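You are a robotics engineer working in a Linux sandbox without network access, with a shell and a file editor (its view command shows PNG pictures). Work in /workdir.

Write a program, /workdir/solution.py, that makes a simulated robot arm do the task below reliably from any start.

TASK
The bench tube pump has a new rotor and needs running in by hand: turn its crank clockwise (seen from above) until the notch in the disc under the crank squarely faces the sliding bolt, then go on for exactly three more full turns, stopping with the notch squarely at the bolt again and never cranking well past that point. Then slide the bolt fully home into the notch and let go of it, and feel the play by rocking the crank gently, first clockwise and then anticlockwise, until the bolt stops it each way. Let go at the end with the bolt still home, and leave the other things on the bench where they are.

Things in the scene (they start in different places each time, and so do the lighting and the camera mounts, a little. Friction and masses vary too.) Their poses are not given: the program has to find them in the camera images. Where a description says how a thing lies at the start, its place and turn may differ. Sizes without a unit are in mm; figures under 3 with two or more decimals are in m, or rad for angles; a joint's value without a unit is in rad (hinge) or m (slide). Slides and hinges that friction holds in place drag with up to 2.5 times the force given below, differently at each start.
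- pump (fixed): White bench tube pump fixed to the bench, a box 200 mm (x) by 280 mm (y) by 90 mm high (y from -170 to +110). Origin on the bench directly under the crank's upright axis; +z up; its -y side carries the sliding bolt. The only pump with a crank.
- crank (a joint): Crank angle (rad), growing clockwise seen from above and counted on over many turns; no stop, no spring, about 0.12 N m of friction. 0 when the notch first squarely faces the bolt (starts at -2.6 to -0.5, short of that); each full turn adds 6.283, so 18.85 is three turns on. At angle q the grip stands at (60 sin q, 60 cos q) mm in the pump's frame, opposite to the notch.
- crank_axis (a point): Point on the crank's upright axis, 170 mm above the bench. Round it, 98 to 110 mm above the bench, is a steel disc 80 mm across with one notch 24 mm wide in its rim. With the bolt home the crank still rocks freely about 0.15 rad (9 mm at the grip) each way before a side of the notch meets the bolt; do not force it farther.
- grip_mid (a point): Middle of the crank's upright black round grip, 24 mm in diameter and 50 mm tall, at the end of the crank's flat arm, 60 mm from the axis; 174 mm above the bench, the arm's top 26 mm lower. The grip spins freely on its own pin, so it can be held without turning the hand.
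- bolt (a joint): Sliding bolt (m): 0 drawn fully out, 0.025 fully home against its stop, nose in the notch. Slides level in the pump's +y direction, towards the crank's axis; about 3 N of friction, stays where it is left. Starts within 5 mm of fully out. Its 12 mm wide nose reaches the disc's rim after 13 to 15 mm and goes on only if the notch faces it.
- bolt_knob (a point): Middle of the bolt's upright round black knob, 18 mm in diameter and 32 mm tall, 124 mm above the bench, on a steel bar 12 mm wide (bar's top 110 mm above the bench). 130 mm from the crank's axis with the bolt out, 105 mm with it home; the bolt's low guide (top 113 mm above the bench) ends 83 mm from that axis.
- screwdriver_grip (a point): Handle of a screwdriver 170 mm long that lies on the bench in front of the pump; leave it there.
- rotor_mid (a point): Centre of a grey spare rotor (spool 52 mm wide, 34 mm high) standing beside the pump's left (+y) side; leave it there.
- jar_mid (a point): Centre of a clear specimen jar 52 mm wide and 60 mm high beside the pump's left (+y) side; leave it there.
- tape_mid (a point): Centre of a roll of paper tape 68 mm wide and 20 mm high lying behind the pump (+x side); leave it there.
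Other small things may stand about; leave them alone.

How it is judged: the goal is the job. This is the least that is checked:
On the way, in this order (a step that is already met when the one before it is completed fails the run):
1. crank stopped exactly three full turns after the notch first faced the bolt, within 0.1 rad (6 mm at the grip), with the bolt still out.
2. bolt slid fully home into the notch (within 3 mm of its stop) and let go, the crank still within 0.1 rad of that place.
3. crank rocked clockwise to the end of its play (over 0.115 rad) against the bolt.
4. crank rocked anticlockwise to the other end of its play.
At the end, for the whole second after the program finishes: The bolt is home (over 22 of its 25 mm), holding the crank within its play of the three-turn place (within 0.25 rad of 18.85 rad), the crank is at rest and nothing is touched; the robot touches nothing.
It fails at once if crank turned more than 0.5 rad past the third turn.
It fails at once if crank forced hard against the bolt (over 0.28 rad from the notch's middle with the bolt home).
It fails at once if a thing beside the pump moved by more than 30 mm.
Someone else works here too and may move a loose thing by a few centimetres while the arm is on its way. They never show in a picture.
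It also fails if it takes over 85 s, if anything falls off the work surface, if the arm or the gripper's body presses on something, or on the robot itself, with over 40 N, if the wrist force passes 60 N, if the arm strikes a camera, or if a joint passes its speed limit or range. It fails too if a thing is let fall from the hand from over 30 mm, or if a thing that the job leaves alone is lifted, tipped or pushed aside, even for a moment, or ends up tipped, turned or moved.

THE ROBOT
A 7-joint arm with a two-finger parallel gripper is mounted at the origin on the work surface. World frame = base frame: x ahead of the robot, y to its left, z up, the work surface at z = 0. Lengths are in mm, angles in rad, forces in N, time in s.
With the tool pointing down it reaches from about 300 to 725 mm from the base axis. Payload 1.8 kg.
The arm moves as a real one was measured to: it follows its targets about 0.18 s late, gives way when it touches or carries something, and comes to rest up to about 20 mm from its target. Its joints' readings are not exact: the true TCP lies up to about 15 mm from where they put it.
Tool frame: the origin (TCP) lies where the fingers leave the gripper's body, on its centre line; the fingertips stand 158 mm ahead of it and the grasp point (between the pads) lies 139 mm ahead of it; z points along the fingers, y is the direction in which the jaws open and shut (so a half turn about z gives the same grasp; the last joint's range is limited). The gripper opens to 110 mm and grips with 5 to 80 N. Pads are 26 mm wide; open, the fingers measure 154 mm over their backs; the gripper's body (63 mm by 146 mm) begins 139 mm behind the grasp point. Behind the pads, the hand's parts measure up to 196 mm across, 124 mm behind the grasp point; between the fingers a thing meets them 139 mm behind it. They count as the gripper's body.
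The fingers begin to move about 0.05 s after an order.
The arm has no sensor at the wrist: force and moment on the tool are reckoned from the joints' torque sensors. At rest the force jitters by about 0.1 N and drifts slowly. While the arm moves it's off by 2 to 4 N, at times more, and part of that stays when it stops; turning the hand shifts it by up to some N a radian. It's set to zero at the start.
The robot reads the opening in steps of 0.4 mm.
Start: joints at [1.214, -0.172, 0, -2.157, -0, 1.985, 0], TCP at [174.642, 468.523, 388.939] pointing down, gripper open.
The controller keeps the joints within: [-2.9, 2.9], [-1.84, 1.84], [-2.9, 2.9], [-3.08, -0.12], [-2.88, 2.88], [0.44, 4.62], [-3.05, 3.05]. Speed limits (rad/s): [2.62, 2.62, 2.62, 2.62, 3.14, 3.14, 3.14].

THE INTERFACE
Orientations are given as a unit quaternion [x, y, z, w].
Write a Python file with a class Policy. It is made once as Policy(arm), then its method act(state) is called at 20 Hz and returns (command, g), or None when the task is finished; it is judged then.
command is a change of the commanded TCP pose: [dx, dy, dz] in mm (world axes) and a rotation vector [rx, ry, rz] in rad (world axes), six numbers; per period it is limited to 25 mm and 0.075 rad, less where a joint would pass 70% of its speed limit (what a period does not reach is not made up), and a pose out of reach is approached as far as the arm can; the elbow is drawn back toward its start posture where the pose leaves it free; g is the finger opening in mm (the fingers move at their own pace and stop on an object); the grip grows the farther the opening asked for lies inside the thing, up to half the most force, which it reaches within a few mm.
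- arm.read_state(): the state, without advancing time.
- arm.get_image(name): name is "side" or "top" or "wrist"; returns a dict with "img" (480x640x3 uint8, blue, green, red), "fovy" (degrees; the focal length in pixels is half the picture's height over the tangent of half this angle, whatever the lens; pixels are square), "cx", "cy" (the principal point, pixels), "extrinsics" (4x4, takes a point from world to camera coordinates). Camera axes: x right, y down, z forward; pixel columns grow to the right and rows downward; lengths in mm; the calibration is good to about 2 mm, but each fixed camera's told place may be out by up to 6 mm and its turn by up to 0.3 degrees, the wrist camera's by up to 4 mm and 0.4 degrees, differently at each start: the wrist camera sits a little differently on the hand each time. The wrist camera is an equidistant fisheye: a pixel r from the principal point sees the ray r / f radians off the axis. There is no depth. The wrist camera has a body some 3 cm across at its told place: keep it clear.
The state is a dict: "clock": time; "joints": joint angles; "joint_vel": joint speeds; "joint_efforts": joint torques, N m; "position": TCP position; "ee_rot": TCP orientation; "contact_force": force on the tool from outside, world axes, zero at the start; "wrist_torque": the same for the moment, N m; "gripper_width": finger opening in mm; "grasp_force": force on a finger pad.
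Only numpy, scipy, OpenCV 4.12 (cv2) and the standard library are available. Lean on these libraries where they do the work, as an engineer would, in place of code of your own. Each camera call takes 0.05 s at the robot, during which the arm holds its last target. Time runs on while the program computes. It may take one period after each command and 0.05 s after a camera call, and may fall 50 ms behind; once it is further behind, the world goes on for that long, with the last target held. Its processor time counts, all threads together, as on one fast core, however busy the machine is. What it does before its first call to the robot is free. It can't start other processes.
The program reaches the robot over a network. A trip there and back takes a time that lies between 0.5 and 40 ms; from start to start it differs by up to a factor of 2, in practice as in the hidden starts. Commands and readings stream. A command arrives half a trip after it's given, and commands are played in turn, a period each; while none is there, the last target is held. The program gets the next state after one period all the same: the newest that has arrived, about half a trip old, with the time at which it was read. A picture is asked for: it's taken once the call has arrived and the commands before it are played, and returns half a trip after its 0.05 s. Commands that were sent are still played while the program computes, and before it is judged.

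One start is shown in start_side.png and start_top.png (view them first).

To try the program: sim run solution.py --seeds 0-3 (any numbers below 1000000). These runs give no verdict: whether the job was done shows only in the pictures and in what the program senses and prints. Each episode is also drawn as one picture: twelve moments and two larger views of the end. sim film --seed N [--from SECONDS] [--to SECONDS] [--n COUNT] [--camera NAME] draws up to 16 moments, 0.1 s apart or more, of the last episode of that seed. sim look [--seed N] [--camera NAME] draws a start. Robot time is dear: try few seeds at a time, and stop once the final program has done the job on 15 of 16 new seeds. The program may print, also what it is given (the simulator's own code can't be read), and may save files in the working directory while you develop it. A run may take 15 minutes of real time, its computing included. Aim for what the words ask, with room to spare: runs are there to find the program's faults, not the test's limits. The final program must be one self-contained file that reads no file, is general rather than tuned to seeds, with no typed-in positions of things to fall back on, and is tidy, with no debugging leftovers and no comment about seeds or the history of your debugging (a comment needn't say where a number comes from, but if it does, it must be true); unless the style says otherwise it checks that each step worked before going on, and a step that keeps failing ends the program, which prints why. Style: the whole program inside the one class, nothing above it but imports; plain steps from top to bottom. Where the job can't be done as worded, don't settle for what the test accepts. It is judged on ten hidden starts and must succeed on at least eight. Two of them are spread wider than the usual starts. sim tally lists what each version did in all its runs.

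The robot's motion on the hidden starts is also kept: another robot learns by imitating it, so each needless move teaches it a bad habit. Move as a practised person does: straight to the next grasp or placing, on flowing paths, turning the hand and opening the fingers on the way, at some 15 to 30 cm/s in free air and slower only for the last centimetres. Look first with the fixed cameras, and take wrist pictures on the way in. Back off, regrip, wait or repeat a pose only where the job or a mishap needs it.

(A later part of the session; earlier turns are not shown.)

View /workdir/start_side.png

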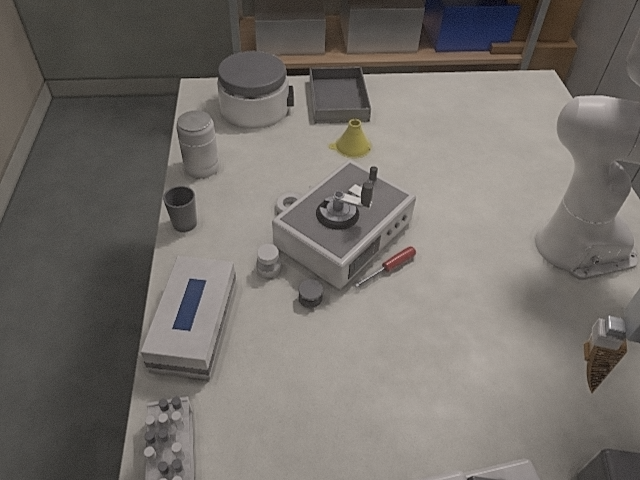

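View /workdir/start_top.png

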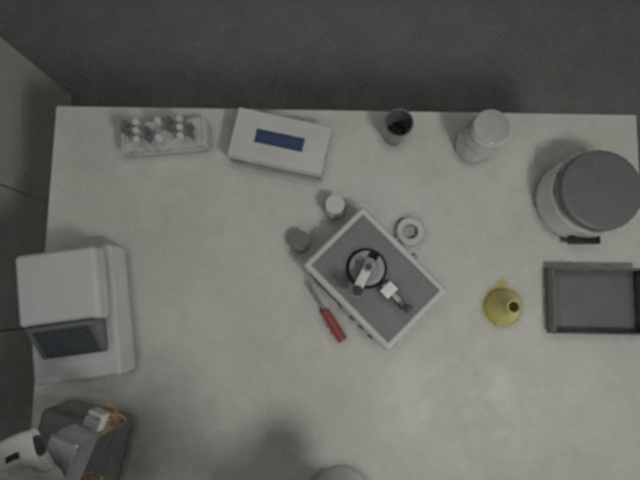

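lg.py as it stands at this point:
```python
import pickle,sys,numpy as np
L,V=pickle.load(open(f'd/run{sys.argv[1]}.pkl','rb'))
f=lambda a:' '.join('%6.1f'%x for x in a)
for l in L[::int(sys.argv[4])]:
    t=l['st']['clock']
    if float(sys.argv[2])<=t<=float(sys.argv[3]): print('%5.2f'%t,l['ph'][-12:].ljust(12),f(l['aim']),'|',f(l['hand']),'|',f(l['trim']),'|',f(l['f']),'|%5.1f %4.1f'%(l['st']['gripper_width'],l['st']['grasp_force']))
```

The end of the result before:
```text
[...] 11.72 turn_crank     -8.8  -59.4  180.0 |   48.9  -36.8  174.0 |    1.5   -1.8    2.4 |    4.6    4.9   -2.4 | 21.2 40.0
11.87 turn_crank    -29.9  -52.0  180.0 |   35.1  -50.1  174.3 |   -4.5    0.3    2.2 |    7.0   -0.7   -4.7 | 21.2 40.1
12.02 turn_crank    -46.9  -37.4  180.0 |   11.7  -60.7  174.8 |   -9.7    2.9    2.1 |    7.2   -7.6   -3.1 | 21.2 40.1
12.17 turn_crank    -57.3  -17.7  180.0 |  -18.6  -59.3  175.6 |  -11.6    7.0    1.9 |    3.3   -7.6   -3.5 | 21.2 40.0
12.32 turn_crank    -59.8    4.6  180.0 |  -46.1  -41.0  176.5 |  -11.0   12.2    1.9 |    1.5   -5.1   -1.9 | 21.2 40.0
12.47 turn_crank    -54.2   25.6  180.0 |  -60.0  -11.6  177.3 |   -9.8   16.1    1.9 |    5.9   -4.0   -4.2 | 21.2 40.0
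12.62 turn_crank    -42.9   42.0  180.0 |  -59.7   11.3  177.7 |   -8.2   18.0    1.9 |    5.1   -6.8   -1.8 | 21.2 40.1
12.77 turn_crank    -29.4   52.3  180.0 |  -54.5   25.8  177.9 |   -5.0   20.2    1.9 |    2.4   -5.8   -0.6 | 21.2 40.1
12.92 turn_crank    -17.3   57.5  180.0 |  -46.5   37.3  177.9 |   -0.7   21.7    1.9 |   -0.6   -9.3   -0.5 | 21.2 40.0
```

```bash
cd /workdir; python3 lg.py 0 13 30 2
```

View /workdir/pics/film_16_0.png

```bash
cd /workdir; cat > wv.py <<'E'
import pickle,sys,numpy as np,cv2
ims=[]
for s in sys.argv[1:]:
    L,V=pickle.load(open(f'd/run{s}.pkl','rb'))
    for v in V[4:]:
        im=cv2.resize(v['img'][0:340,180:420],None,fx=2,fy=2,interpolation=cv2.INTER_CUBIC)
        cv2.putText(im,'%s t%.1f q%.3f'%(s,v['t'],v.get('q',9)),(5,20),0,.7,(0,0,255),2);ims.append(im)
ims=ims[:8]
while len(ims)%4: ims.append(ims[0]*0)
cv2.imwrite('d/w.png',np.vstack([np.hstack(ims[i:i+4]) for i in range(0,len(ims),4)]))
E
python3 wv.py 0 1
```

View /workdir/d/w.png

```text
13.02 turn_crank    -10.9   59.0  180.0 |  -38.5   45.1  177.8 |    2.4   22.1    1.9 |   -0.5   -7.8   -0.5 | 21.2 40.0
13.12 turn_crank     -6.2   59.7  180.0 |  -29.2   51.2  177.6 |    5.7   22.3    1.9 |   -3.6   -6.3    1.0 | 21.2 40.0
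13.22 turn_crank     -2.9   59.9  180.0 |  -20.0   54.6  177.5 |    8.6   22.5    1.9 |   -2.9   -7.8    0.3 | 21.2 40.0
13.40 turn_crank     -1.1   60.0  180.0 |   -6.3   56.8  177.3 |    9.8   22.5    2.0 |   -6.6   -8.5    2.3 | 21.2 40.0
13.50 turn_crank     -0.2   60.0  180.0 |   -2.2   56.7  177.2 |   10.0   22.5    2.0 |   -7.1   -8.0    2.3 | 21.2 40.0
13.60 turn_crank     -0.0   60.0  180.0 |   -0.5   56.6  177.2 |    9.9   22.5    2.0 |   -6.2   -8.6    2.0 | 21.2 40.0
13.70 bolt/release   -0.0   60.0  180.0 |    0.2   56.5  177.3 |    9.9   22.5    2.0 |    0.0    0.0    0.0 | 21.2 40.0
13.88 bolt/release   -0.0   60.0  180.0 |    0.3   56.5  177.3 |    9.9   22.5    1.9 |    0.0    0.0    0.0 | 23.1  3.7
13.98 t_bolt/glide   -0.0   59.1  180.5 |    1.8   61.8  179.0 |    9.5   22.4    2.5 |    0.0    0.0    0.0 | 51.4  0.0
14.08 t_bolt/glide   -0.0   53.1  183.8 |    3.1   68.7  180.9 |    8.7   20.3    2.3 |    0.0    0.0    0.0 | 60.9  0.0
14.18 t_bolt/glide   -0.0   39.3  190.0 |    3.1   72.4  181.6 |    7.7   16.8    2.0 |    0.0    0.0    0.0 | 61.2  0.0
14.28 t_bolt/glide   -0.0   19.5  196.9 |    4.1   70.4  181.7 |    6.3   12.8    2.2 |    0.0    0.0    0.0 | 60.5  0.0
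14.38 t_bolt/glide   -0.0   -1.9  201.9 |    7.8   61.5  182.7 |    4.9    8.8    3.8 |    0.0    0.0    0.0 | 58.6  0.0
14.48 t_bolt/glide   -0.0  -23.7  204.9 |   11.6   43.7  186.5 |    3.6    4.8    6.6 |    0.0    0.0    0.0 | 56.3  0.0
14.58 t_bolt/glide   -0.0  -45.7  205.5 |   14.9   18.3  194.2 |    2.2    0.8    9.0 |    0.0    0.0    0.0 | 54.1  0.0
14.68 t_bolt/glide   -0.0  -67.6  203.1 |   16.7  -10.6  204.3 |    0.1   -1.8    9.6 |    0.0    0.0    0.0 | 51.8  0.0
14.78 t_bolt/glide   -0.0  -88.6  196.9 |   15.5  -39.9  213.1 |   -2.9   -2.5    7.8 |    0.0    0.0    0.0 | 50.3  0.0
14.88 t_bolt/glide   -0.0 -107.0  185.9 |   12.0  -66.3  216.2 |   -6.4   -2.4    5.0 |    0.0    0.0    0.0 | 49.9  0.0
14.98 t_bolt/glide   -0.0 -119.4  171.1 |    7.6  -87.8  210.9 |   -9.0   -2.0    2.0 |    0.0    0.0    0.0 | 49.9  0.0
15.08 t_bolt/glide   -0.0 -125.2  156.9 |    2.4 -105.3  197.8 |  -10.1   -1.9   -0.9 |    0.0    0.0    0.0 | 49.9  0.0
15.18 t_bolt/glide   -0.0 -127.1  146.4 |   -2.4 -119.4  179.7 |   -9.7   -1.7   -3.3 |    0.0    0.0    0.0 | 49.9  0.0
15.28 t_bolt/glide   -0.0 -127.5  140.5 |   -6.5 -129.4  160.8 |   -8.1   -0.6   -4.4 |    0.0    0.0    0.0 | 49.9  0.0
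15.38 t_bolt/glide   -0.0 -127.5  138.3 |   -9.5 -134.5  145.5 |   -5.7    1.4   -4.2 |    0.0    0.0    0.0 | 49.9  0.0
15.48 t_bolt/glide   -0.0 -127.5  138.0 |   -9.9 -134.9  135.9 |   -3.3    3.4   -2.9 |    0.0    0.0    0.0 | 49.9  0.0
15.58 grasp/settle   -0.0 -127.5  138.0 |   -9.1 -133.0  131.4 |   -0.7    5.1   -0.9 |    0.0    0.0    0.0 | 49.9  0.0
15.68 grasp/settle   -0.0 -127.5  138.0 |   -8.1 -130.7  131.4 |    1.9    6.2    1.2 |    0.0    0.0    0.0 | 49.9  0.0
15.78 grasp/settle   -0.0 -127.5  138.0 |   -4.5 -128.4  134.8 |    3.5    6.7    2.4 |    0.0    0.0    0.0 | 49.9  0.0
15.88 t_bolt/grasp   -0.0 -127.5  138.0 |    0.0 -126.9  139.1 |    3.5    6.7    2.4 |   -0.2    1.6    0.6 | 49.9  0.0
15.98 t_bolt/grasp   -0.0 -127.5  138.0 |    2.6 -126.4  141.4 |    3.5    6.7    2.4 |    0.5    2.8    0.4 | 35.9  0.0
16.08 push_to_stop   -0.0 -124.9  138.0 |   -0.9 -126.4  140.6 |    3.5    6.5    2.4 |   -0.0    0.9    2.2 | 14.4 39.9
16.18 push_to_stop   -0.0 -121.9  138.0 |   -0.9 -126.4  140.6 |    3.5    6.2    2.4 |   -1.0    1.4    3.1 | 14.4 40.0
16.28 push_to_stop   -0.0 -118.9  138.0 |   -0.9 -126.4  140.6 |    3.5    6.2    2.4 |   -1.3    0.4    3.2 | 14.4 40.0
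16.38 push_to_stop   -0.0 -115.9  138.0 |   -0.9 -126.3  140.6 |    3.5    7.2    2.4 |   -1.3   -0.9    3.3 | 14.4 40.0
16.48 push_to_stop   -0.0 -112.9  138.0 |   -0.9 -126.1  140.6 |    3.5    9.0    2.4 |   -1.0   -2.7    3.1 | 14.4 40.0
16.58 push_to_stop   -0.0 -109.9  138.0 |   -0.9 -125.9  140.7 |    3.5   11.7    2.4 |   -0.9   -4.4    2.8 | 14.4 40.0
16.68 push_to_stop   -0.0 -106.9  138.0 |   -1.0 -124.5  140.7 |    3.5   15.0    2.4 |   -0.5   -5.2    1.5 | 14.4 40.0
16.78 push_to_stop   -0.0 -103.9  138.0 |   -0.9 -120.4  140.7 |    3.5   18.2    2.4 |   -0.2   -6.0    0.8 | 14.4 40.0
16.88 push_to_stop   -0.0 -100.9  138.0 |   -0.9 -114.0  140.8 |    3.5   20.5    2.4 |    1.5   -6.4    3.5 | 14.4 40.0
16.98 push_to_stop   -0.0  -98.9  138.0 |   -0.9 -106.8  140.9 |    3.5   21.6    2.4 |    1.0   -6.5    2.7 | 14.4 40.0
17.08 push_to_stop   -0.0  -98.9  138.0 |   -0.8 -104.9  140.9 |    3.5   22.5    2.4 |    0.3   -8.5    5.5 | 14.4 40.0
17.18 push_to_stop   -0.0  -98.9  138.0 |   -0.8 -104.9  141.0 |    3.5   24.2    2.4 |    0.1   -8.0    4.3 | 14.4 40.0
17.28 push_to_stop   -0.0  -98.9  138.0 |   -0.8 -104.8  141.0 |    3.5   25.9    2.4 |    0.3   -9.0    4.2 | 14.4 40.0
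17.38 push_to_stop   -0.0  -98.9  138.0 |   -0.7 -104.7  141.0 |    3.5   27.7    2.4 |    0.5   -9.9    4.2 | 14.4 40.0
17.48 push_to_stop   -0.0  -98.9  138.0 |   -0.7 -104.7  141.0 |    3.5   29.4    2.4 |    0.3  -11.4    4.0 | 14.4 40.0
17.58 push_to_stop   -0.0  -98.9  138.0 |   -0.7 -104.6  141.0 |    3.5   31.1    2.4 |    0.1  -12.0    3.2 | 14.4 40.0
17.68 bolt/release   -0.0 -104.5  138.0 |   -0.7 -104.5  141.0 |    3.5   31.1    2.4 |    0.0    0.0    0.0 | 14.4 40.0
17.78 bolt/release   -0.0 -104.5  138.0 |   -0.9 -100.7  140.9 |    3.5   31.1    2.4 |    0.0    0.0    0.0 | 28.7  0.0
17.88 t_bolt/glide   -0.0 -104.5  139.0 |   -1.9  -89.2  140.4 |    3.7   28.2    1.7 |    0.0    0.0    0.0 | 56.7  0.0
17.98 t_bolt/glide   -0.0 -104.3  145.9 |   -2.9  -82.1  139.6 |    3.2   24.7    1.2 |    0.0    0.0    0.0 | 61.2  0.0
18.08 t_bolt/glide   -0.0 -101.8  160.8 |   -3.0  -82.3  138.6 |    2.6   21.1    1.2 |    0.0    0.0    0.0 | 62.0  0.0
18.18 t_bolt/glide   -0.0  -93.0  179.7 |   -1.5  -85.6  139.2 |    2.2   17.5    2.5 |    0.0    0.0    0.0 | 62.0  0.0
18.28 t_bolt/glide   -0.0  -76.9  194.5 |    2.7  -88.4  143.8 |    1.4   13.8    5.5 |    0.0    0.0    0.0 | 62.0  0.0
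18.38 t_bolt/glide   -0.0  -56.6  202.7 |    5.3  -88.6  156.7 |   -0.2   11.5    8.5 |    0.0    0.0    0.0 | 62.0  0.0
18.48 t_bolt/glide   -0.0  -34.8  205.5 |    6.4  -84.1  177.7 |   -2.1   12.3   11.6 |    0.0    0.0    0.0 | 62.0  0.0
18.58 t_bolt/glide   -0.0  -12.8  204.4 |    5.4  -70.6  199.7 |   -3.5   14.9   13.3 |    0.0    0.0    0.0 | 62.0  0.0
18.68 t_bolt/glide   -0.0    8.5  200.5 |    1.7  -46.2  215.9 |   -4.2   17.8   11.2 |    0.0    0.0    0.0 | 62.0  0.0
18.78 t_bolt/glide   -0.0   27.3  195.0 |   -4.1  -15.5  223.6 |   -3.4   18.6    8.1 |    0.0    0.0    0.0 | 62.0  0.0
18.88 t_bolt/glide   -0.0   42.0  189.2 |   -9.9   14.4  220.8 |   -0.9   17.0    5.0 |    0.0    0.0    0.0 | 62.0  0.0
19.07 t_bolt/glide   -1.6   51.9  184.4 |  -13.4   49.4  199.3 |    2.3   15.2    2.3 |    0.0    0.0    0.0 | 62.0  0.0
19.17 t_bolt/glide   -1.7   57.5  181.4 |  -10.0   55.7  187.7 |    5.0   13.2    1.3 |    0.0    0.0    0.0 | 62.0  0.0
19.27 t_bolt/glide   -1.8   59.7  180.2 |   -5.5   58.4  180.1 |    6.4   11.3    2.3 |    0.0    0.0    0.0 | 62.0  0.0
19.37 t_bolt/glide   -1.8   60.0  180.0 |   -0.8   61.1  176.6 |    6.4   10.0    3.9 |    0.0    0.0    0.0 | 62.0  0.0
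19.47 grasp/settle   -1.8   60.0  180.0 |    2.6   63.6  176.8 |    5.3    8.9    5.1 |    0.0    0.0    0.0 | 62.0  0.0
19.57 grasp/settle   -1.8   60.0  180.0 |    4.2   65.5  179.0 |    3.6    7.4    5.6 |    0.0    0.0    0.0 | 62.0  0.0
19.67 grasp/settle   -1.8   60.0  180.0 |    4.4   67.0  180.1 |    1.7    5.4    5.6 |    0.0    0.0    0.0 | 62.0  0.0
19.77 grasp/settle   -1.8   60.0  180.0 |    4.2   67.4  180.1 |   -0.1    3.2    5.6 |    0.0    0.0    0.0 | 62.0  0.0
19.87 grasp/settle   -1.8   60.0  180.0 |    4.4   66.9  180.1 |   -1.9    1.0    5.6 |    0.0    0.0    0.0 | 62.0  0.0
19.97 grasp/settle   -1.8   60.0  180.0 |    4.1   65.2  179.7 |   -3.7   -0.7    5.6 |    0.0    0.0    0.0 | 62.0  0.0
20.07 grasp/settle   -1.8   60.0  180.0 |    2.8   62.7  179.4 |   -5.2   -1.7    5.8 |    0.0    0.0    0.0 | 62.0  0.0
20.17 _crank/grasp   -1.8   60.0  180.0 |    0.9   60.7  179.5 |   -5.8   -1.9    5.9 |    0.0    0.0    0.0 | 62.0  0.0
20.27 _crank/grasp   -1.8   60.0  180.0 |   -1.0   59.5  180.1 |   -5.8   -1.9    5.9 |    0.1   -1.0   -1.4 | 60.5  0.0
20.37 _crank/grasp   -1.8   60.0  180.0 |   -1.7   59.4  181.0 |   -5.8   -1.9    5.9 |    0.2   -2.2   -0.7 | 30.2  0.0
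20.47 push_to_stop    0.2   60.0  180.0 |   -1.2   59.4  181.3 |   -5.9   -1.9    5.9 |    2.9   -0.5   -3.2 | 21.2 40.0
20.57 push_to_stop    1.6   60.0  180.0 |   -1.2   59.4  181.3 |   -6.1   -1.9    5.9 |    3.2   -0.5   -2.6 | 21.2 40.0
20.67 push_to_stop    3.0   60.0  180.0 |   -1.2   59.4  181.3 |   -5.9   -1.9    5.9 |    3.1   -0.0   -2.5 | 21.2 40.0
20.77 push_to_stop    4.4   60.0  180.0 |   -1.2   59.3  181.3 |   -5.2   -1.9    5.9 |    2.9    0.3   -2.0 | 21.2 40.0
20.87 push_to_stop    5.8   60.0  180.0 |   -1.2   59.3  181.3 |   -4.1   -1.9    5.9 |    2.6    0.7   -1.8 | 21.2 40.0
20.97 push_to_stop    7.2   60.0  180.0 |   -1.1   59.2  181.3 |   -2.6   -1.9    5.9 |    2.1    1.1   -2.5 | 21.2 40.0
21.07 push_to_stop    8.6   60.0  180.0 |   -1.0   59.2  181.4 |   -0.7   -1.9    5.9 |    0.7    1.1   -2.4 | 21.2 40.0
21.17 push_to_stop   10.0   60.0  180.0 |   -0.7   59.2  181.4 |    1.5   -1.9    5.9 |   -1.8    0.6   -1.7 | 21.2 40.0
21.27 push_to_stop   11.4   60.0  180.0 |   -0.6   59.2  181.4 |    4.1   -1.9    5.9 |   -2.9    0.7   -1.1 | 21.2 40.0
21.37 push_to_stop   12.8   60.0  180.0 |   -0.2   59.2  181.4 |    7.1   -1.9    5.9 |   -4.7    0.8   -0.4 | 21.2 40.0
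21.47 push_to_stop   13.6   60.0  180.0 |    2.1   59.2  181.3 |    9.9   -1.9    5.9 |   -5.8    1.2   -2.3 | 21.2 40.0
21.57 push_to_stop   13.6   60.0  180.0 |    6.2   59.0  181.2 |   12.1   -1.9    5.9 |   -5.0    0.8   -3.1 | 21.2 40.0
21.67 push_to_stop   13.6   60.0  180.0 |   10.6   58.5  181.1 |   13.2   -1.9    5.9 |   -6.6    0.9   -1.2 | 21.2 40.0
21.77 push_to_stop   13.6   60.0  180.0 |   10.7   58.4  181.1 |   14.1   -1.9    5.9 |   -7.3    1.0   -1.5 | 21.2 40.0
21.87 push_to_stop   13.6   60.0  180.0 |   10.8   58.4  181.1 |   14.9   -1.9    5.9 |   -7.5    0.8   -1.1 | 21.2 40.0
21.97 push_to_stop   13.6   60.0  180.0 |   10.8   58.4  181.1 |   15.8   -1.9    5.9 |   -7.8    0.8   -1.3 | 21.2 40.0
22.07 push_to_stop   13.6   60.0  180.0 |   10.8   58.4  181.1 |   16.6   -1.9    5.9 |   -7.9    0.7   -1.1 | 21.2 40.0
22.25 push_to_stop    9.5   60.0  180.0 |   11.1   58.2  181.1 |   17.4   -1.9    5.9 |   -8.8    0.6   -1.3 | 21.2 40.0
22.35 push_to_stop    8.1   60.0  180.0 |   11.2   58.1  181.2 |   17.4   -1.9    5.8 |   -8.8    0.6   -0.8 | 21.2 40.0
22.45 push_to_stop    6.7   60.0  180.0 |   11.2   58.1  181.2 |   17.0   -1.9    5.8 |   -8.5    0.2   -0.7 | 21.2 40.0
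22.55 push_to_stop    5.3   60.0  180.0 |   11.2   58.1  181.2 |   16.2   -1.9    5.8 |   -8.2   -0.4   -1.0 | 21.2 40.0
22.65 push_to_stop    3.9   60.0  180.0 |   11.2   58.2  181.2 |   15.0   -1.9    5.8 |   -8.0   -1.0   -0.7 | 21.2 40.0
22.75 push_to_stop    2.5   60.0  180.0 |   11.1   58.2  181.1 |   13.4   -1.9    5.8 |   -7.3   -1.2    0.0 | 21.2 40.0
22.85 push_to_stop    1.1   60.0  180.0 |   10.8   58.1  181.1 |   11.4   -1.9    5.8 |   -4.2    0.0   -1.4 | 21.2 40.0
22.95 push_to_stop   -0.3   60.0  180.0 |   10.7   58.2  181.1 |    9.1   -1.9    5.8 |   -3.2   -0.4   -0.8 | 21.2 40.0
23.05 push_to_stop   -1.7   60.0  180.0 |   10.5   58.3  181.1 |    6.4   -1.9    5.8 |   -1.7   -1.6   -0.7 | 21.2 40.0
23.15 push_to_stop   -3.1   60.0  180.0 |   10.2   58.3  181.2 |    3.3   -1.9    5.8 |    0.3   -1.6   -1.6 | 21.2 40.0
23.25 push_to_stop   -4.5   60.0  180.0 |    9.7   58.4  181.2 |    0.1   -1.9    5.8 |    1.1   -1.6   -1.3 | 21.2 40.0
23.35 push_to_stop   -5.9   60.0  180.0 |    9.3   58.4  181.2 |   -3.3   -1.8    5.8 |    3.4   -1.1   -2.1 | 21.2 40.0
23.45 push_to_stop   -7.3   60.0  180.0 |    8.3   58.5  181.2 |   -6.7   -1.6    5.8 |    4.1   -0.9   -1.6 | 21.2 40.0
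23.55 push_to_stop   -8.7   60.0  180.0 |    5.4   58.9  181.3 |  -10.1   -1.5    5.8 |    5.5   -1.3   -1.1 | 21.2 40.0
23.65 push_to_stop  -10.1   60.0  180.0 |    0.9   59.2  181.4 |  -12.7   -1.5    5.8 |    5.0   -3.8   -1.0 | 21.2 40.0
23.75 push_to_stop  -11.1   60.0  180.0 |   -3.9   59.1  181.5 |  -14.4   -1.5    5.8 |    4.7   -2.8   -2.1 | 21.2 40.0
23.85 push_to_stop  -11.1   60.0  180.0 |   -8.1   58.7  181.6 |  -15.1   -1.5    5.8 |    5.5   -2.0   -2.8 | 21.2 40.0
23.95 push_to_stop  -11.1   60.0  180.0 |   -9.9   58.5  181.6 |  -15.4   -1.5    5.8 |    5.7   -1.4   -2.2 | 21.2 40.0
24.05 push_to_stop  -11.1   60.0  180.0 |   -9.9   58.4  181.7 |  -15.8   -1.5    5.8 |    6.4   -1.0   -4.3 | 21.2 40.0
24.15 push_to_stop  -11.1   60.0  180.0 |   -9.9   58.4  181.7 |  -16.2   -1.5    5.8 |    6.4   -1.1   -3.6 | 21.2 40.0
24.25 push_to_stop  -11.1   60.0  180.0 |   -9.9   58.4  181.7 |  -16.5   -1.5    5.8 |    6.5   -1.0   -3.5 | 21.2 40.0
24.35 push_to_stop  -11.1   60.0  180.0 |   -9.9   58.4  181.7 |  -16.9   -1.5    5.8 |    6.8   -1.2   -3.6 | 21.2 40.0
24.45 push_to_stop  -11.1   60.0  180.0 |  -10.0   58.4  181.7 |  -17.2   -1.5    5.8 |    6.8   -1.4   -3.5 | 21.2 40.0
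24.55 push_to_stop  -11.1   60.0  180.0 |  -10.0   58.5  181.7 |  -17.6   -1.5    5.8 |    6.7   -1.1   -3.5 | 21.2 40.0
24.65 push_to_stop  -11.1   60.0  180.0 |  -10.0   58.5  181.7 |  -17.9   -1.5    5.8 |    6.6   -1.1   -3.2 | 21.2 40.0
24.75 push_to_stop  -11.1   60.0  180.0 |  -10.0   58.5  181.7 |  -18.2   -1.5    5.8 |    6.4   -1.1   -3.3 | 21.2 40.0
24.85 push_to_stop  -11.1   60.0  180.0 |  -10.0   58.5  181.7 |  -18.6   -1.5    5.8 |    6.7   -1.1   -3.3 | 21.2 40.0
24.95 push_to_stop  -11.1   60.0  180.0 |  -10.1   58.5  181.7 |  -18.9   -1.5    5.8 |    6.7   -1.1   -3.4 | 21.2 40.0
25.05 push_to_stop  -11.1   60.0  180.0 |  -10.1   58.5  181.7 |  -19.2   -1.5    5.8 |    7.0   -1.2   -3.4 | 21.2 40.0
25.15 push_to_stop  -11.1   60.0  180.0 |  -10.1   58.5  181.7 |  -19.5   -1.5    5.8 |    7.1   -1.0   -3.6 | 21.2 40.0
25.25 push_to_stop  -11.1   60.0  180.0 |  -10.1   58.5  181.7 |  -19.8   -1.5    5.8 |    7.2   -1.2   -3.7 | 21.2 40.0
25.43 push_to_stop  -11.5   60.0  180.0 |   -9.8   58.2  181.4 |  -20.1   -1.5    5.8 |    7.5   -0.9   -3.6 | 21.2 40.0
25.53 push_to_stop  -12.9   60.0  180.0 |   -9.6   58.1  181.2 |  -20.4   -1.5    5.8 |    7.5   -1.0   -3.5 | 21.2 40.0
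25.63 push_to_stop  -14.3   60.0  180.0 |   -9.6   58.0  181.2 |  -20.9   -1.5    5.7 |    7.9   -1.1   -3.6 | 21.2 40.0
25.73 push_to_stop  -14.7   60.0  180.0 |   -9.7   58.0  181.1 |  -21.6   -1.5    5.7 |    8.5   -1.1   -3.1 | 21.2 40.0
25.83 push_to_stop  -14.7   60.0  180.0 |   -9.8   58.0  181.1 |  -22.8   -1.5    5.7 |    9.2   -1.2   -3.1 | 21.2 40.0
25.93 push_to_stop  -14.7   60.0  180.0 |  -10.0   58.0  181.1 |  -24.3   -1.5    5.7 |    9.9   -1.4   -3.2 | 21.2 40.0
26.03 push_to_stop  -14.7   60.0  180.0 |  -10.1   58.0  181.1 |  -25.6   -1.5    5.7 |   10.9   -1.0   -2.5 | 21.2 40.1
26.22 draw/release  -10.2   60.0  180.0 |  -10.3   58.0  181.0 |  -25.6   -1.5    5.7 |    0.0    0.0    0.0 | 21.2 40.1
26.32 thdraw/glide  -10.2   60.0  180.1 |  -12.2   57.6  180.2 |  -25.3   -1.1    5.7 |    0.0    0.0    0.0 | 35.5  0.0
26.42 thdraw/glide  -10.2   60.0  182.1 |  -19.2   57.9  178.8 |  -23.1   -0.5    5.9 |    0.0    0.0    0.0 | 58.2  0.0
26.52 thdraw/glide  -10.2   60.0  188.9 |  -22.9   59.8  179.1 |  -19.8   -0.4    6.3 |    0.0    0.0    0.0 | 61.6  0.0
26.62 thdraw/glide  -10.2   60.0  200.2 |  -23.7   60.6  179.8 |  -16.3   -0.9    6.8 |    0.0    0.0    0.0 | 62.0  0.0
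26.72 thdraw/glide  -10.2   60.0  213.6 |  -23.3   59.4  182.7 |  -12.9   -1.1    8.1 |    0.0    0.0    0.0 | 62.0  0.0
26.82 thdraw/glide  -10.2   60.0  226.4 |  -21.4   57.7  190.7 |   -9.7   -0.7   10.4 |    0.0    0.0    0.0 | 62.0  0.0
26.92 thdraw/glide  -10.2   60.0  237.3 |  -18.6   56.7  204.2 |   -7.0    0.3   12.9 |    0.0    0.0    0.0 | 62.0  0.0
27.02 thdraw/glide  -10.2   60.0  245.5 |  -15.7   56.9  221.7 |   -5.1    1.2   14.4 |    0.0    0.0    0.0 | 62.0  0.0
27.12 thdraw/glide  -10.2   60.0  250.7 |  -13.1   57.5  239.6 |   -4.1    2.0   13.9 |    0.0    0.0    0.0 | 62.0  0.0
27.22 thdraw/glide  -10.2   60.0  253.3 |  -11.0   58.1  253.6 |   -3.7    2.6   11.6 |    0.0    0.0    0.0 | 62.0  0.0
27.32 thdraw/glide  -10.2   60.0  254.0 |   -9.7   58.5  260.8 |   -3.8    3.1    8.6 |    0.0    0.0    0.0 | 62.0  0.0
```

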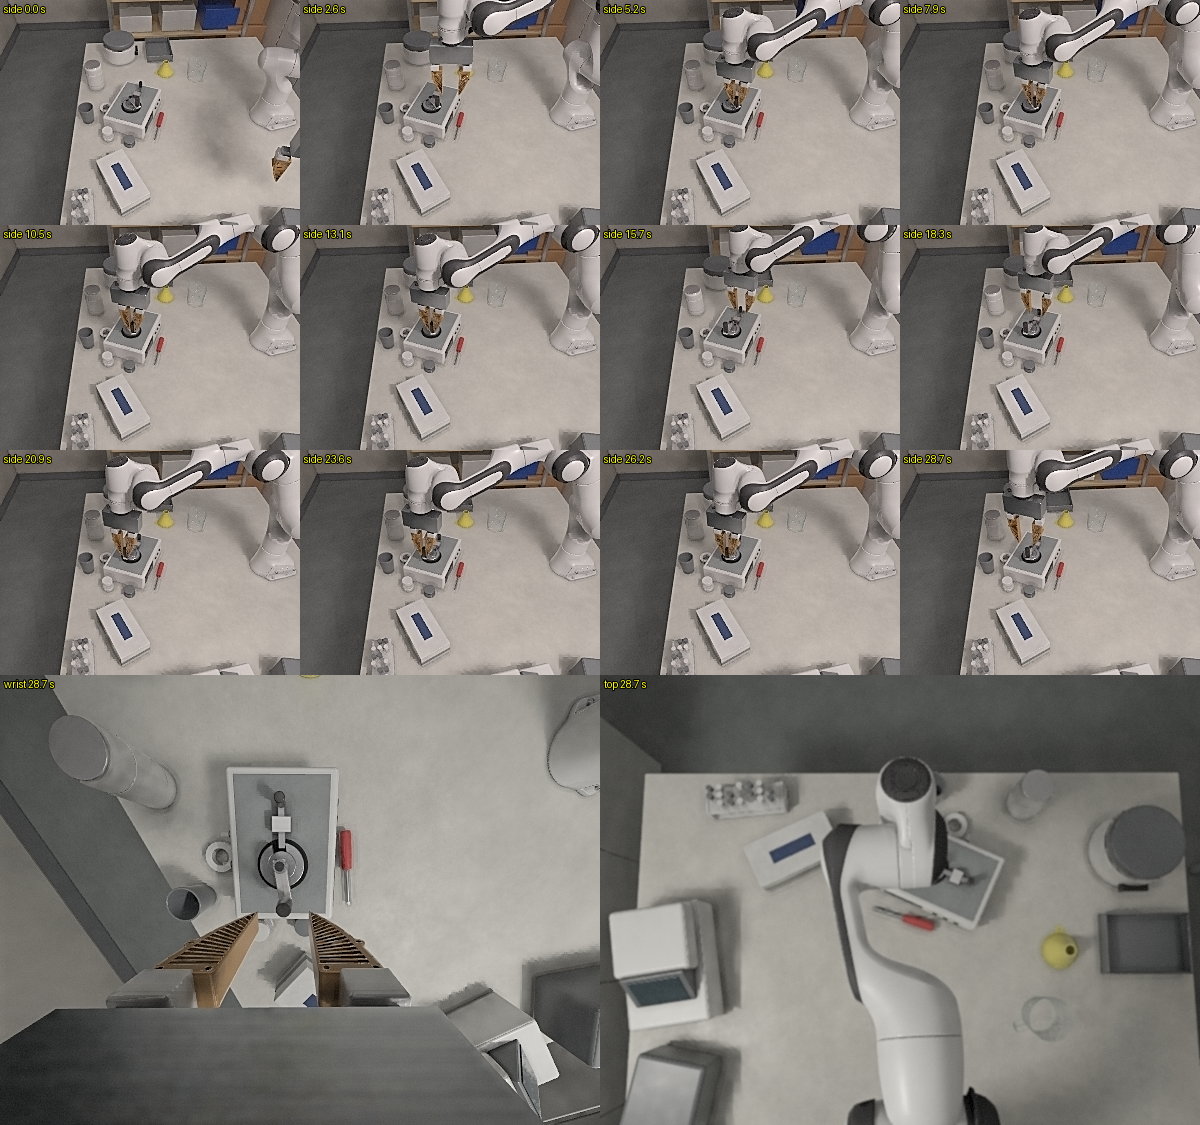

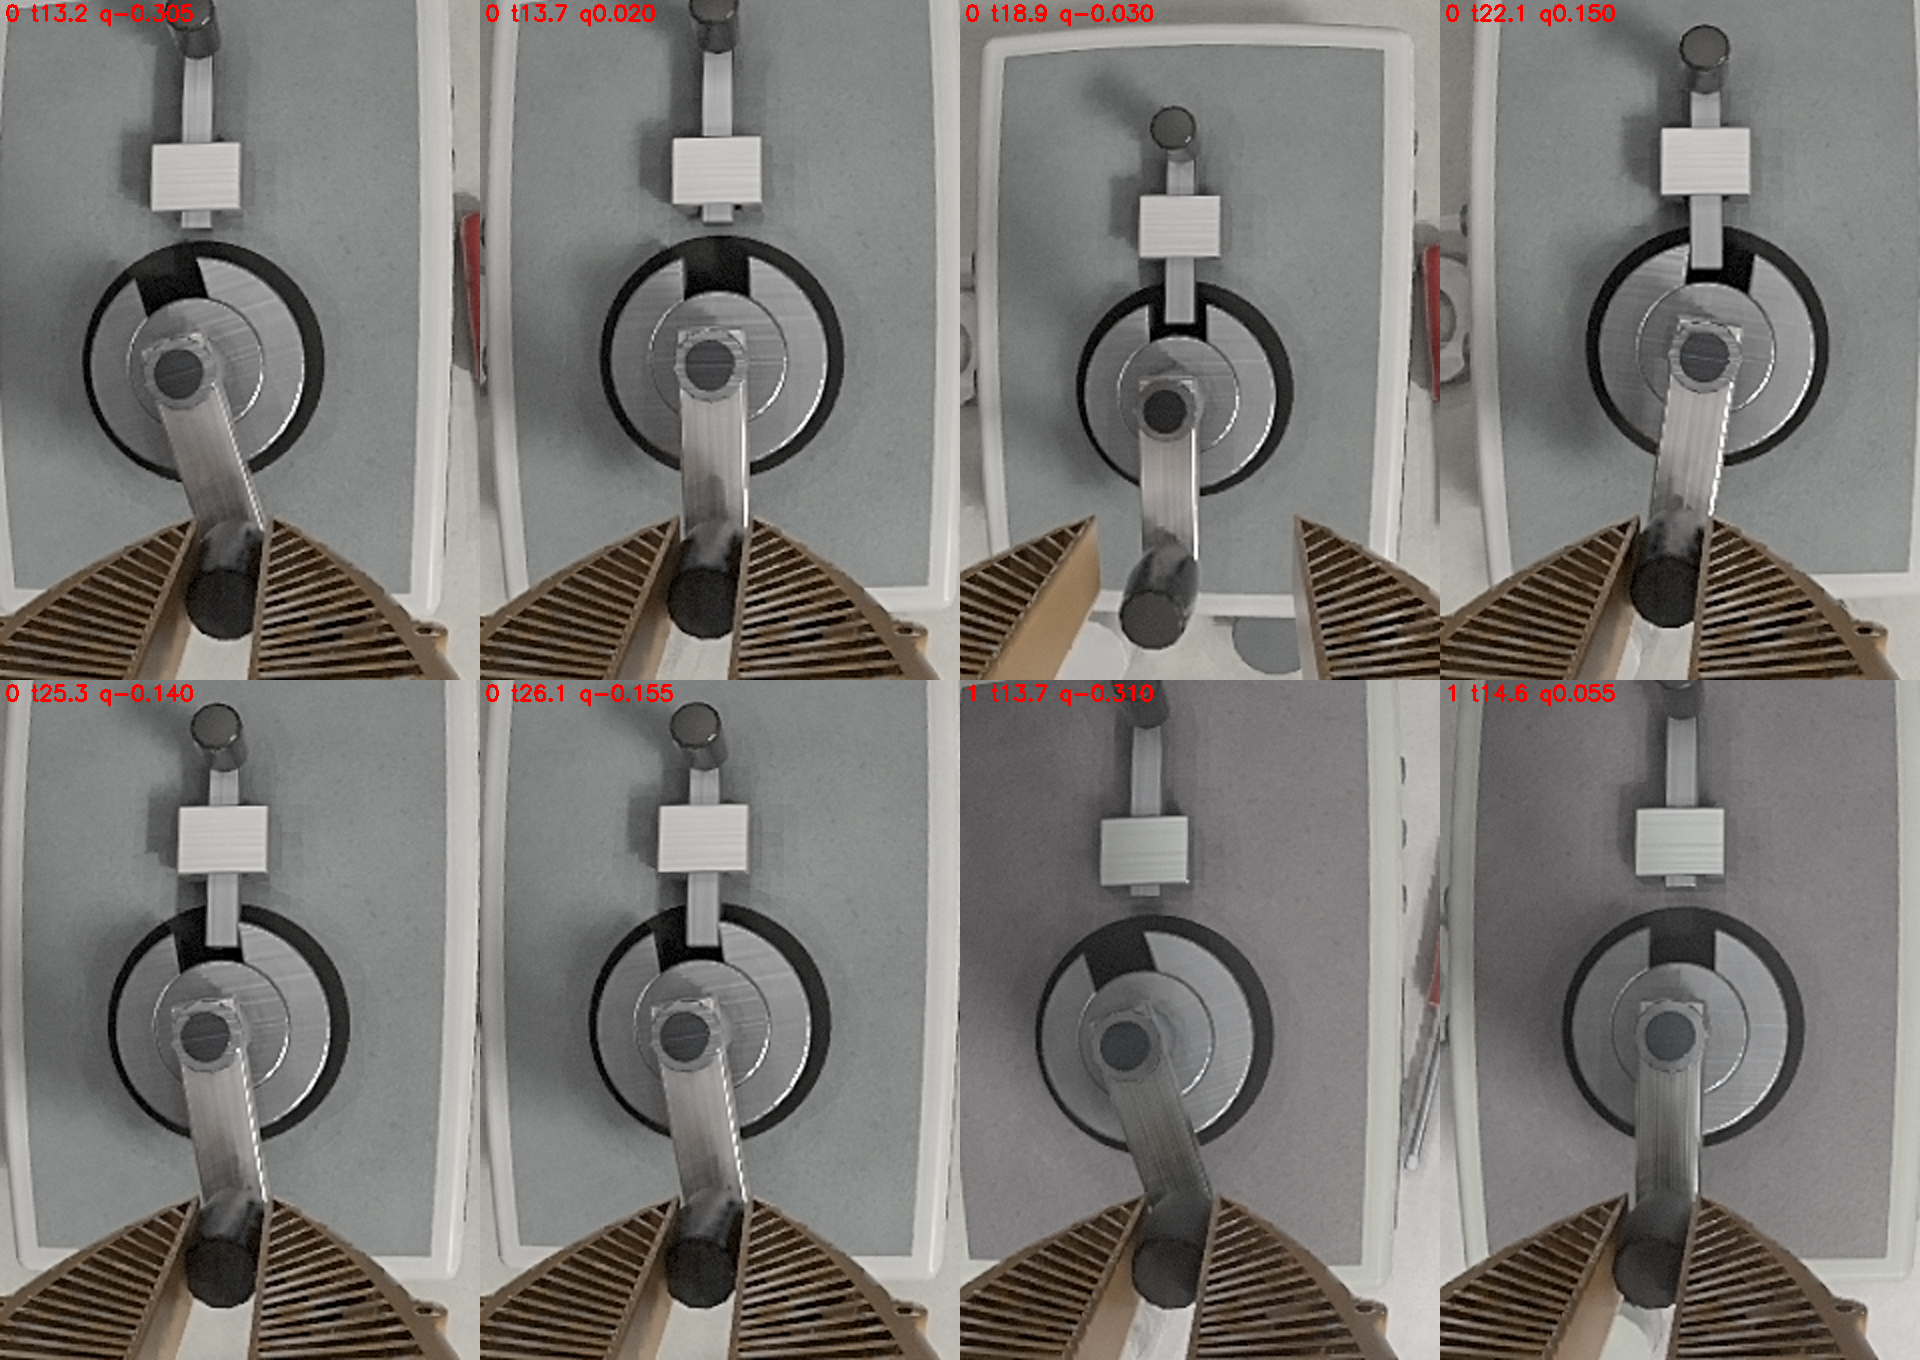

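```bash
cd /workdir; cat > idn.py <<'E'
import pickle,numpy as np
from scipy.spatial.transform import Rotation as R
from scipy.ndimage import gaussian_filter1d as G
np.set_printoptions(precision=3,suppress=True,linewidth=200)
DH=[(0,.333,0),(0,0,-1),(0,.316,1),(.0825,0,1),(-.0825,.384,-1),(0,0,1),(.088,0,1)]
def fk(q):
    T=np.eye(4);Z=[];O=[]
    for (a,d,al),t in zip(DH,q):
        A=np.eye(4);A[:3,:3]=R.from_euler('XZ',[al*np.pi/2,t]).as_matrix();A[:3,3]=[a,0,0]+A[:3,2]*d;T=T@A;Z.append(T[:3,2]);O.append(T[:3,3])
    return np.array(Z),np.array(O),T
def jac(q,p):
    Z,O,T=fk(q);return np.r_[np.cross(Z,p-O).T,Z.T]
if __name__=='__main__':
  for f in('669','537'):
    pose,log,pics=pickle.load(open(f'd/ex_{f}.pkl','rb'))
    S=[l[0] for l in log];t=np.array([s['clock'] for s in S]);cmd=np.array([l[1] for l in log])-[0,0,139]
    print(np.linalg.inv(fk(S[50]['joints'])[2])@np.r_[S[50]['position']/1e3,1])
    gp=np.array([s['position']+R.from_quat(s['ee_rot']).apply([0,0,139]) for s in S])
    qd=np.array([s['joint_vel'] for s in S])
    Jg=np.array([jac(s['joints'],p/1e3)[:3] for s,p in zip(S,gp)]);Jt=np.array([jac(s['joints'],s['position']/1e3) for s in S])
    v=np.einsum('nij,nj->ni',Jg,qd)*1e3;a=G(np.gradient(v,t,axis=0),1,axis=0)
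    rad=gp*[1,1,0];rad/=np.linalg.norm(rad,axis=1,keepdims=True);tan=np.cross([0,0,1],rad);up=rad*0+[0,0,1]
    mv=np.linalg.norm(v,axis=1)>8
    for dl in(0.03,.06,.09):
        e=np.array([np.interp(t-dl,t,c) for c in cmd.T]).T-gp
        pr=lambda x,u:(x*u).sum(1,keepdims=True)
        base=[u*pr(v,u) for u in(rad,tan,up)]+[u*pr(a,u) for u in(rad,tan,up)]+[rad,tan,up]
        M={'none':base,'cyl':base+[u*np.tanh(pr(v,u)/10) for u in(rad,tan,up)],'joint':base+[Jg[:,:,j]*np.tanh(qd[:,j:j+1]/.02) for j in range(6)]}
        for kx in(400,750):
            C=np.array([g@np.linalg.inv(J.T@np.diag([kx]*3+[15]*3)@J+np.diag([40,30,50,25,35,25,10])) for g,J in zip(Jg,Jt)])*1e3
            M['hyb%d'%kx]=base+[C[:,:,j]*np.tanh(qd[:,j:j+1]/.02) for j in range(7)]
        for n,m in M.items():
            A=np.array([x[mv].ravel() for x in m]).T;c=np.linalg.lstsq(A,e[mv].ravel())[0]
            print(f,dl,n,(e[mv]-(A@c).reshape(-1,3)).std(0),c)
E
python3 idn.py
```

```text
[-0.    0.    0.19  1.  ]
669 0.03 none [4.886 3.69  1.607] [ 0.286  0.208  0.006  0.043  0.03   0.027 -1.707 -1.461  7.495]
669 0.03 cyl [4.118 3.476 1.606] [ 0.244  0.202 -0.007  0.043  0.03   0.027 -1.524 -1.352  7.495  4.904  1.217  0.257]
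669 0.03 joint [4.263 3.48  1.633] [ 0.252  0.202 -0.041  0.044  0.03   0.027 -1.587 -1.556  7.541  0.411  8.826  1.813 10.487  1.081 -3.892]
669 0.03 hyb400 [4.155 3.134 1.514] [ 0.25   0.188 -0.015  0.043  0.029  0.026 -1.587 -0.805  7.614  1.701  0.964  1.521  1.033  0.494  0.132 -1.42 ]
669 0.03 hyb750 [4.203 3.046 1.535] [ 0.251  0.185 -0.014  0.043  0.029  0.027 -1.669 -0.968  7.647  5.425  1.63   1.874  1.748  0.47   0.188 -2.352]
669 0.06 none [4.134 2.891 1.608] [ 0.267  0.183  0.005  0.036  0.025  0.027 -1.889 -1.156  7.471]
669 0.06 cyl [3.354 2.688 1.607] [ 0.229  0.177 -0.006  0.036  0.025  0.027 -1.723 -1.065  7.47   4.468  1.027  0.234]
669 0.06 joint [3.511 2.677 1.602] [ 0.236  0.177 -0.039  0.037  0.025  0.027 -1.78  -1.203  7.517  0.377  8.118  1.796  9.576  1.917 -3.494]
669 0.06 hyb400 [3.401 2.469 1.508] [ 0.234  0.167 -0.016  0.036  0.024  0.026 -1.76  -0.687  7.567  1.215  0.911  1.289  0.951  0.461  0.14  -0.916]
669 0.06 hyb750 [3.427 2.41  1.525] [ 0.235  0.164 -0.014  0.036  0.024  0.027 -1.821 -0.783  7.593  3.993  1.551  1.684  1.629  0.472  0.204 -1.307]
669 0.09 none [3.56  2.297 1.611] [ 0.246  0.157  0.005  0.029  0.021  0.027 -2.058 -0.913  7.447]
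669 0.09 cyl [2.772 2.104 1.611] [ 0.21   0.152 -0.006  0.029  0.021  0.027 -1.906 -0.837  7.446  4.101  0.854  0.21 ]
669 0.09 joint [2.939 2.066 1.583] [ 0.217  0.151 -0.037  0.03   0.02   0.027 -1.956 -0.929  7.494  0.294  7.556  1.792  8.86   2.537 -3.084]
669 0.09 hyb400 [2.82  1.963 1.505] [ 0.215  0.145 -0.016  0.029  0.02   0.026 -1.918 -0.599  7.524  0.788  0.871  1.109  0.886  0.432  0.153 -0.524]
669 0.09 hyb750 [2.825 1.931 1.519] [ 0.216  0.143 -0.014  0.029  0.02   0.027 -1.963 -0.636  7.545  2.727  1.491  1.555  1.535  0.476  0.224 -0.574]
[-0.    -0.     0.191  1.   ]
537 0.03 none [5.426 5.237 1.551] [ 0.276  0.232  0.01   0.046  0.028  0.028 -0.857  1.144  7.35 ]
537 0.03 cyl [3.557 4.354 1.547] [ 0.208  0.204 -0.02   0.045  0.028  0.028 -1.918  1.41   7.338  7.913  4.507  0.569]
537 0.03 joint [3.406 4.154 1.981] [ 0.219  0.18  -0.065  0.043  0.03   0.024 -1.499  1.421  7.596 10.597 20.025  4.269 21.198 22.73  13.088]
537 0.03 hyb400 [3.353 3.547 1.382] [ 0.212  0.169 -0.018  0.043  0.03   0.024 -1.585  1.701  7.41   3.509  1.64   2.752  1.819  1.318  1.215 -0.914]
537 0.03 hyb750 [3.333 3.537 1.438] [ 0.211  0.17  -0.019  0.043  0.03   0.024 -1.621  1.562  7.463  6.778  3.021  4.731  3.647  1.693  1.504 -2.31 ]
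537 0.06 none [4.867 4.45  1.542] [ 0.259  0.207  0.009  0.039  0.022  0.028 -0.986  1.443  7.325]
537 0.06 cyl [3.071 3.663 1.538] [ 0.198  0.184 -0.019  0.038  0.022  0.028 -1.956  1.666  7.314  7.235  3.792  0.53 ]
537 0.06 joint [2.885 3.402 1.903] [ 0.207  0.161 -0.06   0.036  0.025  0.024 -1.589  1.688  7.551  9.477 18.553  3.89  19.615 20.431 11.724]
537 0.06 hyb400 [2.821 2.903 1.365] [ 0.2    0.151 -0.017  0.036  0.024  0.024 -1.66   1.851  7.377  3.068  1.521  2.362  1.682  1.24   1.116 -0.596]
537 0.06 hyb750 [2.814 2.887 1.419] [ 0.2    0.153 -0.018  0.036  0.024  0.024 -1.692  1.725  7.424  5.893  2.798  4.122  3.369  1.584  1.379 -1.094]
537 0.09 none [4.446 3.844 1.535] [ 0.241  0.182  0.008  0.032  0.018  0.028 -1.105  1.669  7.3  ]
537 0.09 cyl [2.745 3.151 1.532] [ 0.184  0.162 -0.017  0.031  0.018  0.028 -1.997  1.856  7.29   6.656  3.165  0.49 ]
537 0.09 joint [2.519 2.844 1.839] [ 0.192  0.14  -0.057  0.03   0.02   0.024 -1.678  1.885  7.509  8.463 17.322  3.521 18.292 18.464 10.497]
537 0.09 hyb400 [2.449 2.432 1.355] [ 0.186  0.132 -0.017  0.029  0.019  0.024 -1.735  1.971  7.347  2.684  1.419  2.038  1.567  1.159  1.026 -0.381]
537 0.09 hyb750 [2.454 2.409 1.406] [ 0.185  0.133 -0.018  0.029  0.019  0.025 -1.764  1.857  7.388  5.131  2.61   3.608  3.135  1.475  1.265 -0.315]
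```

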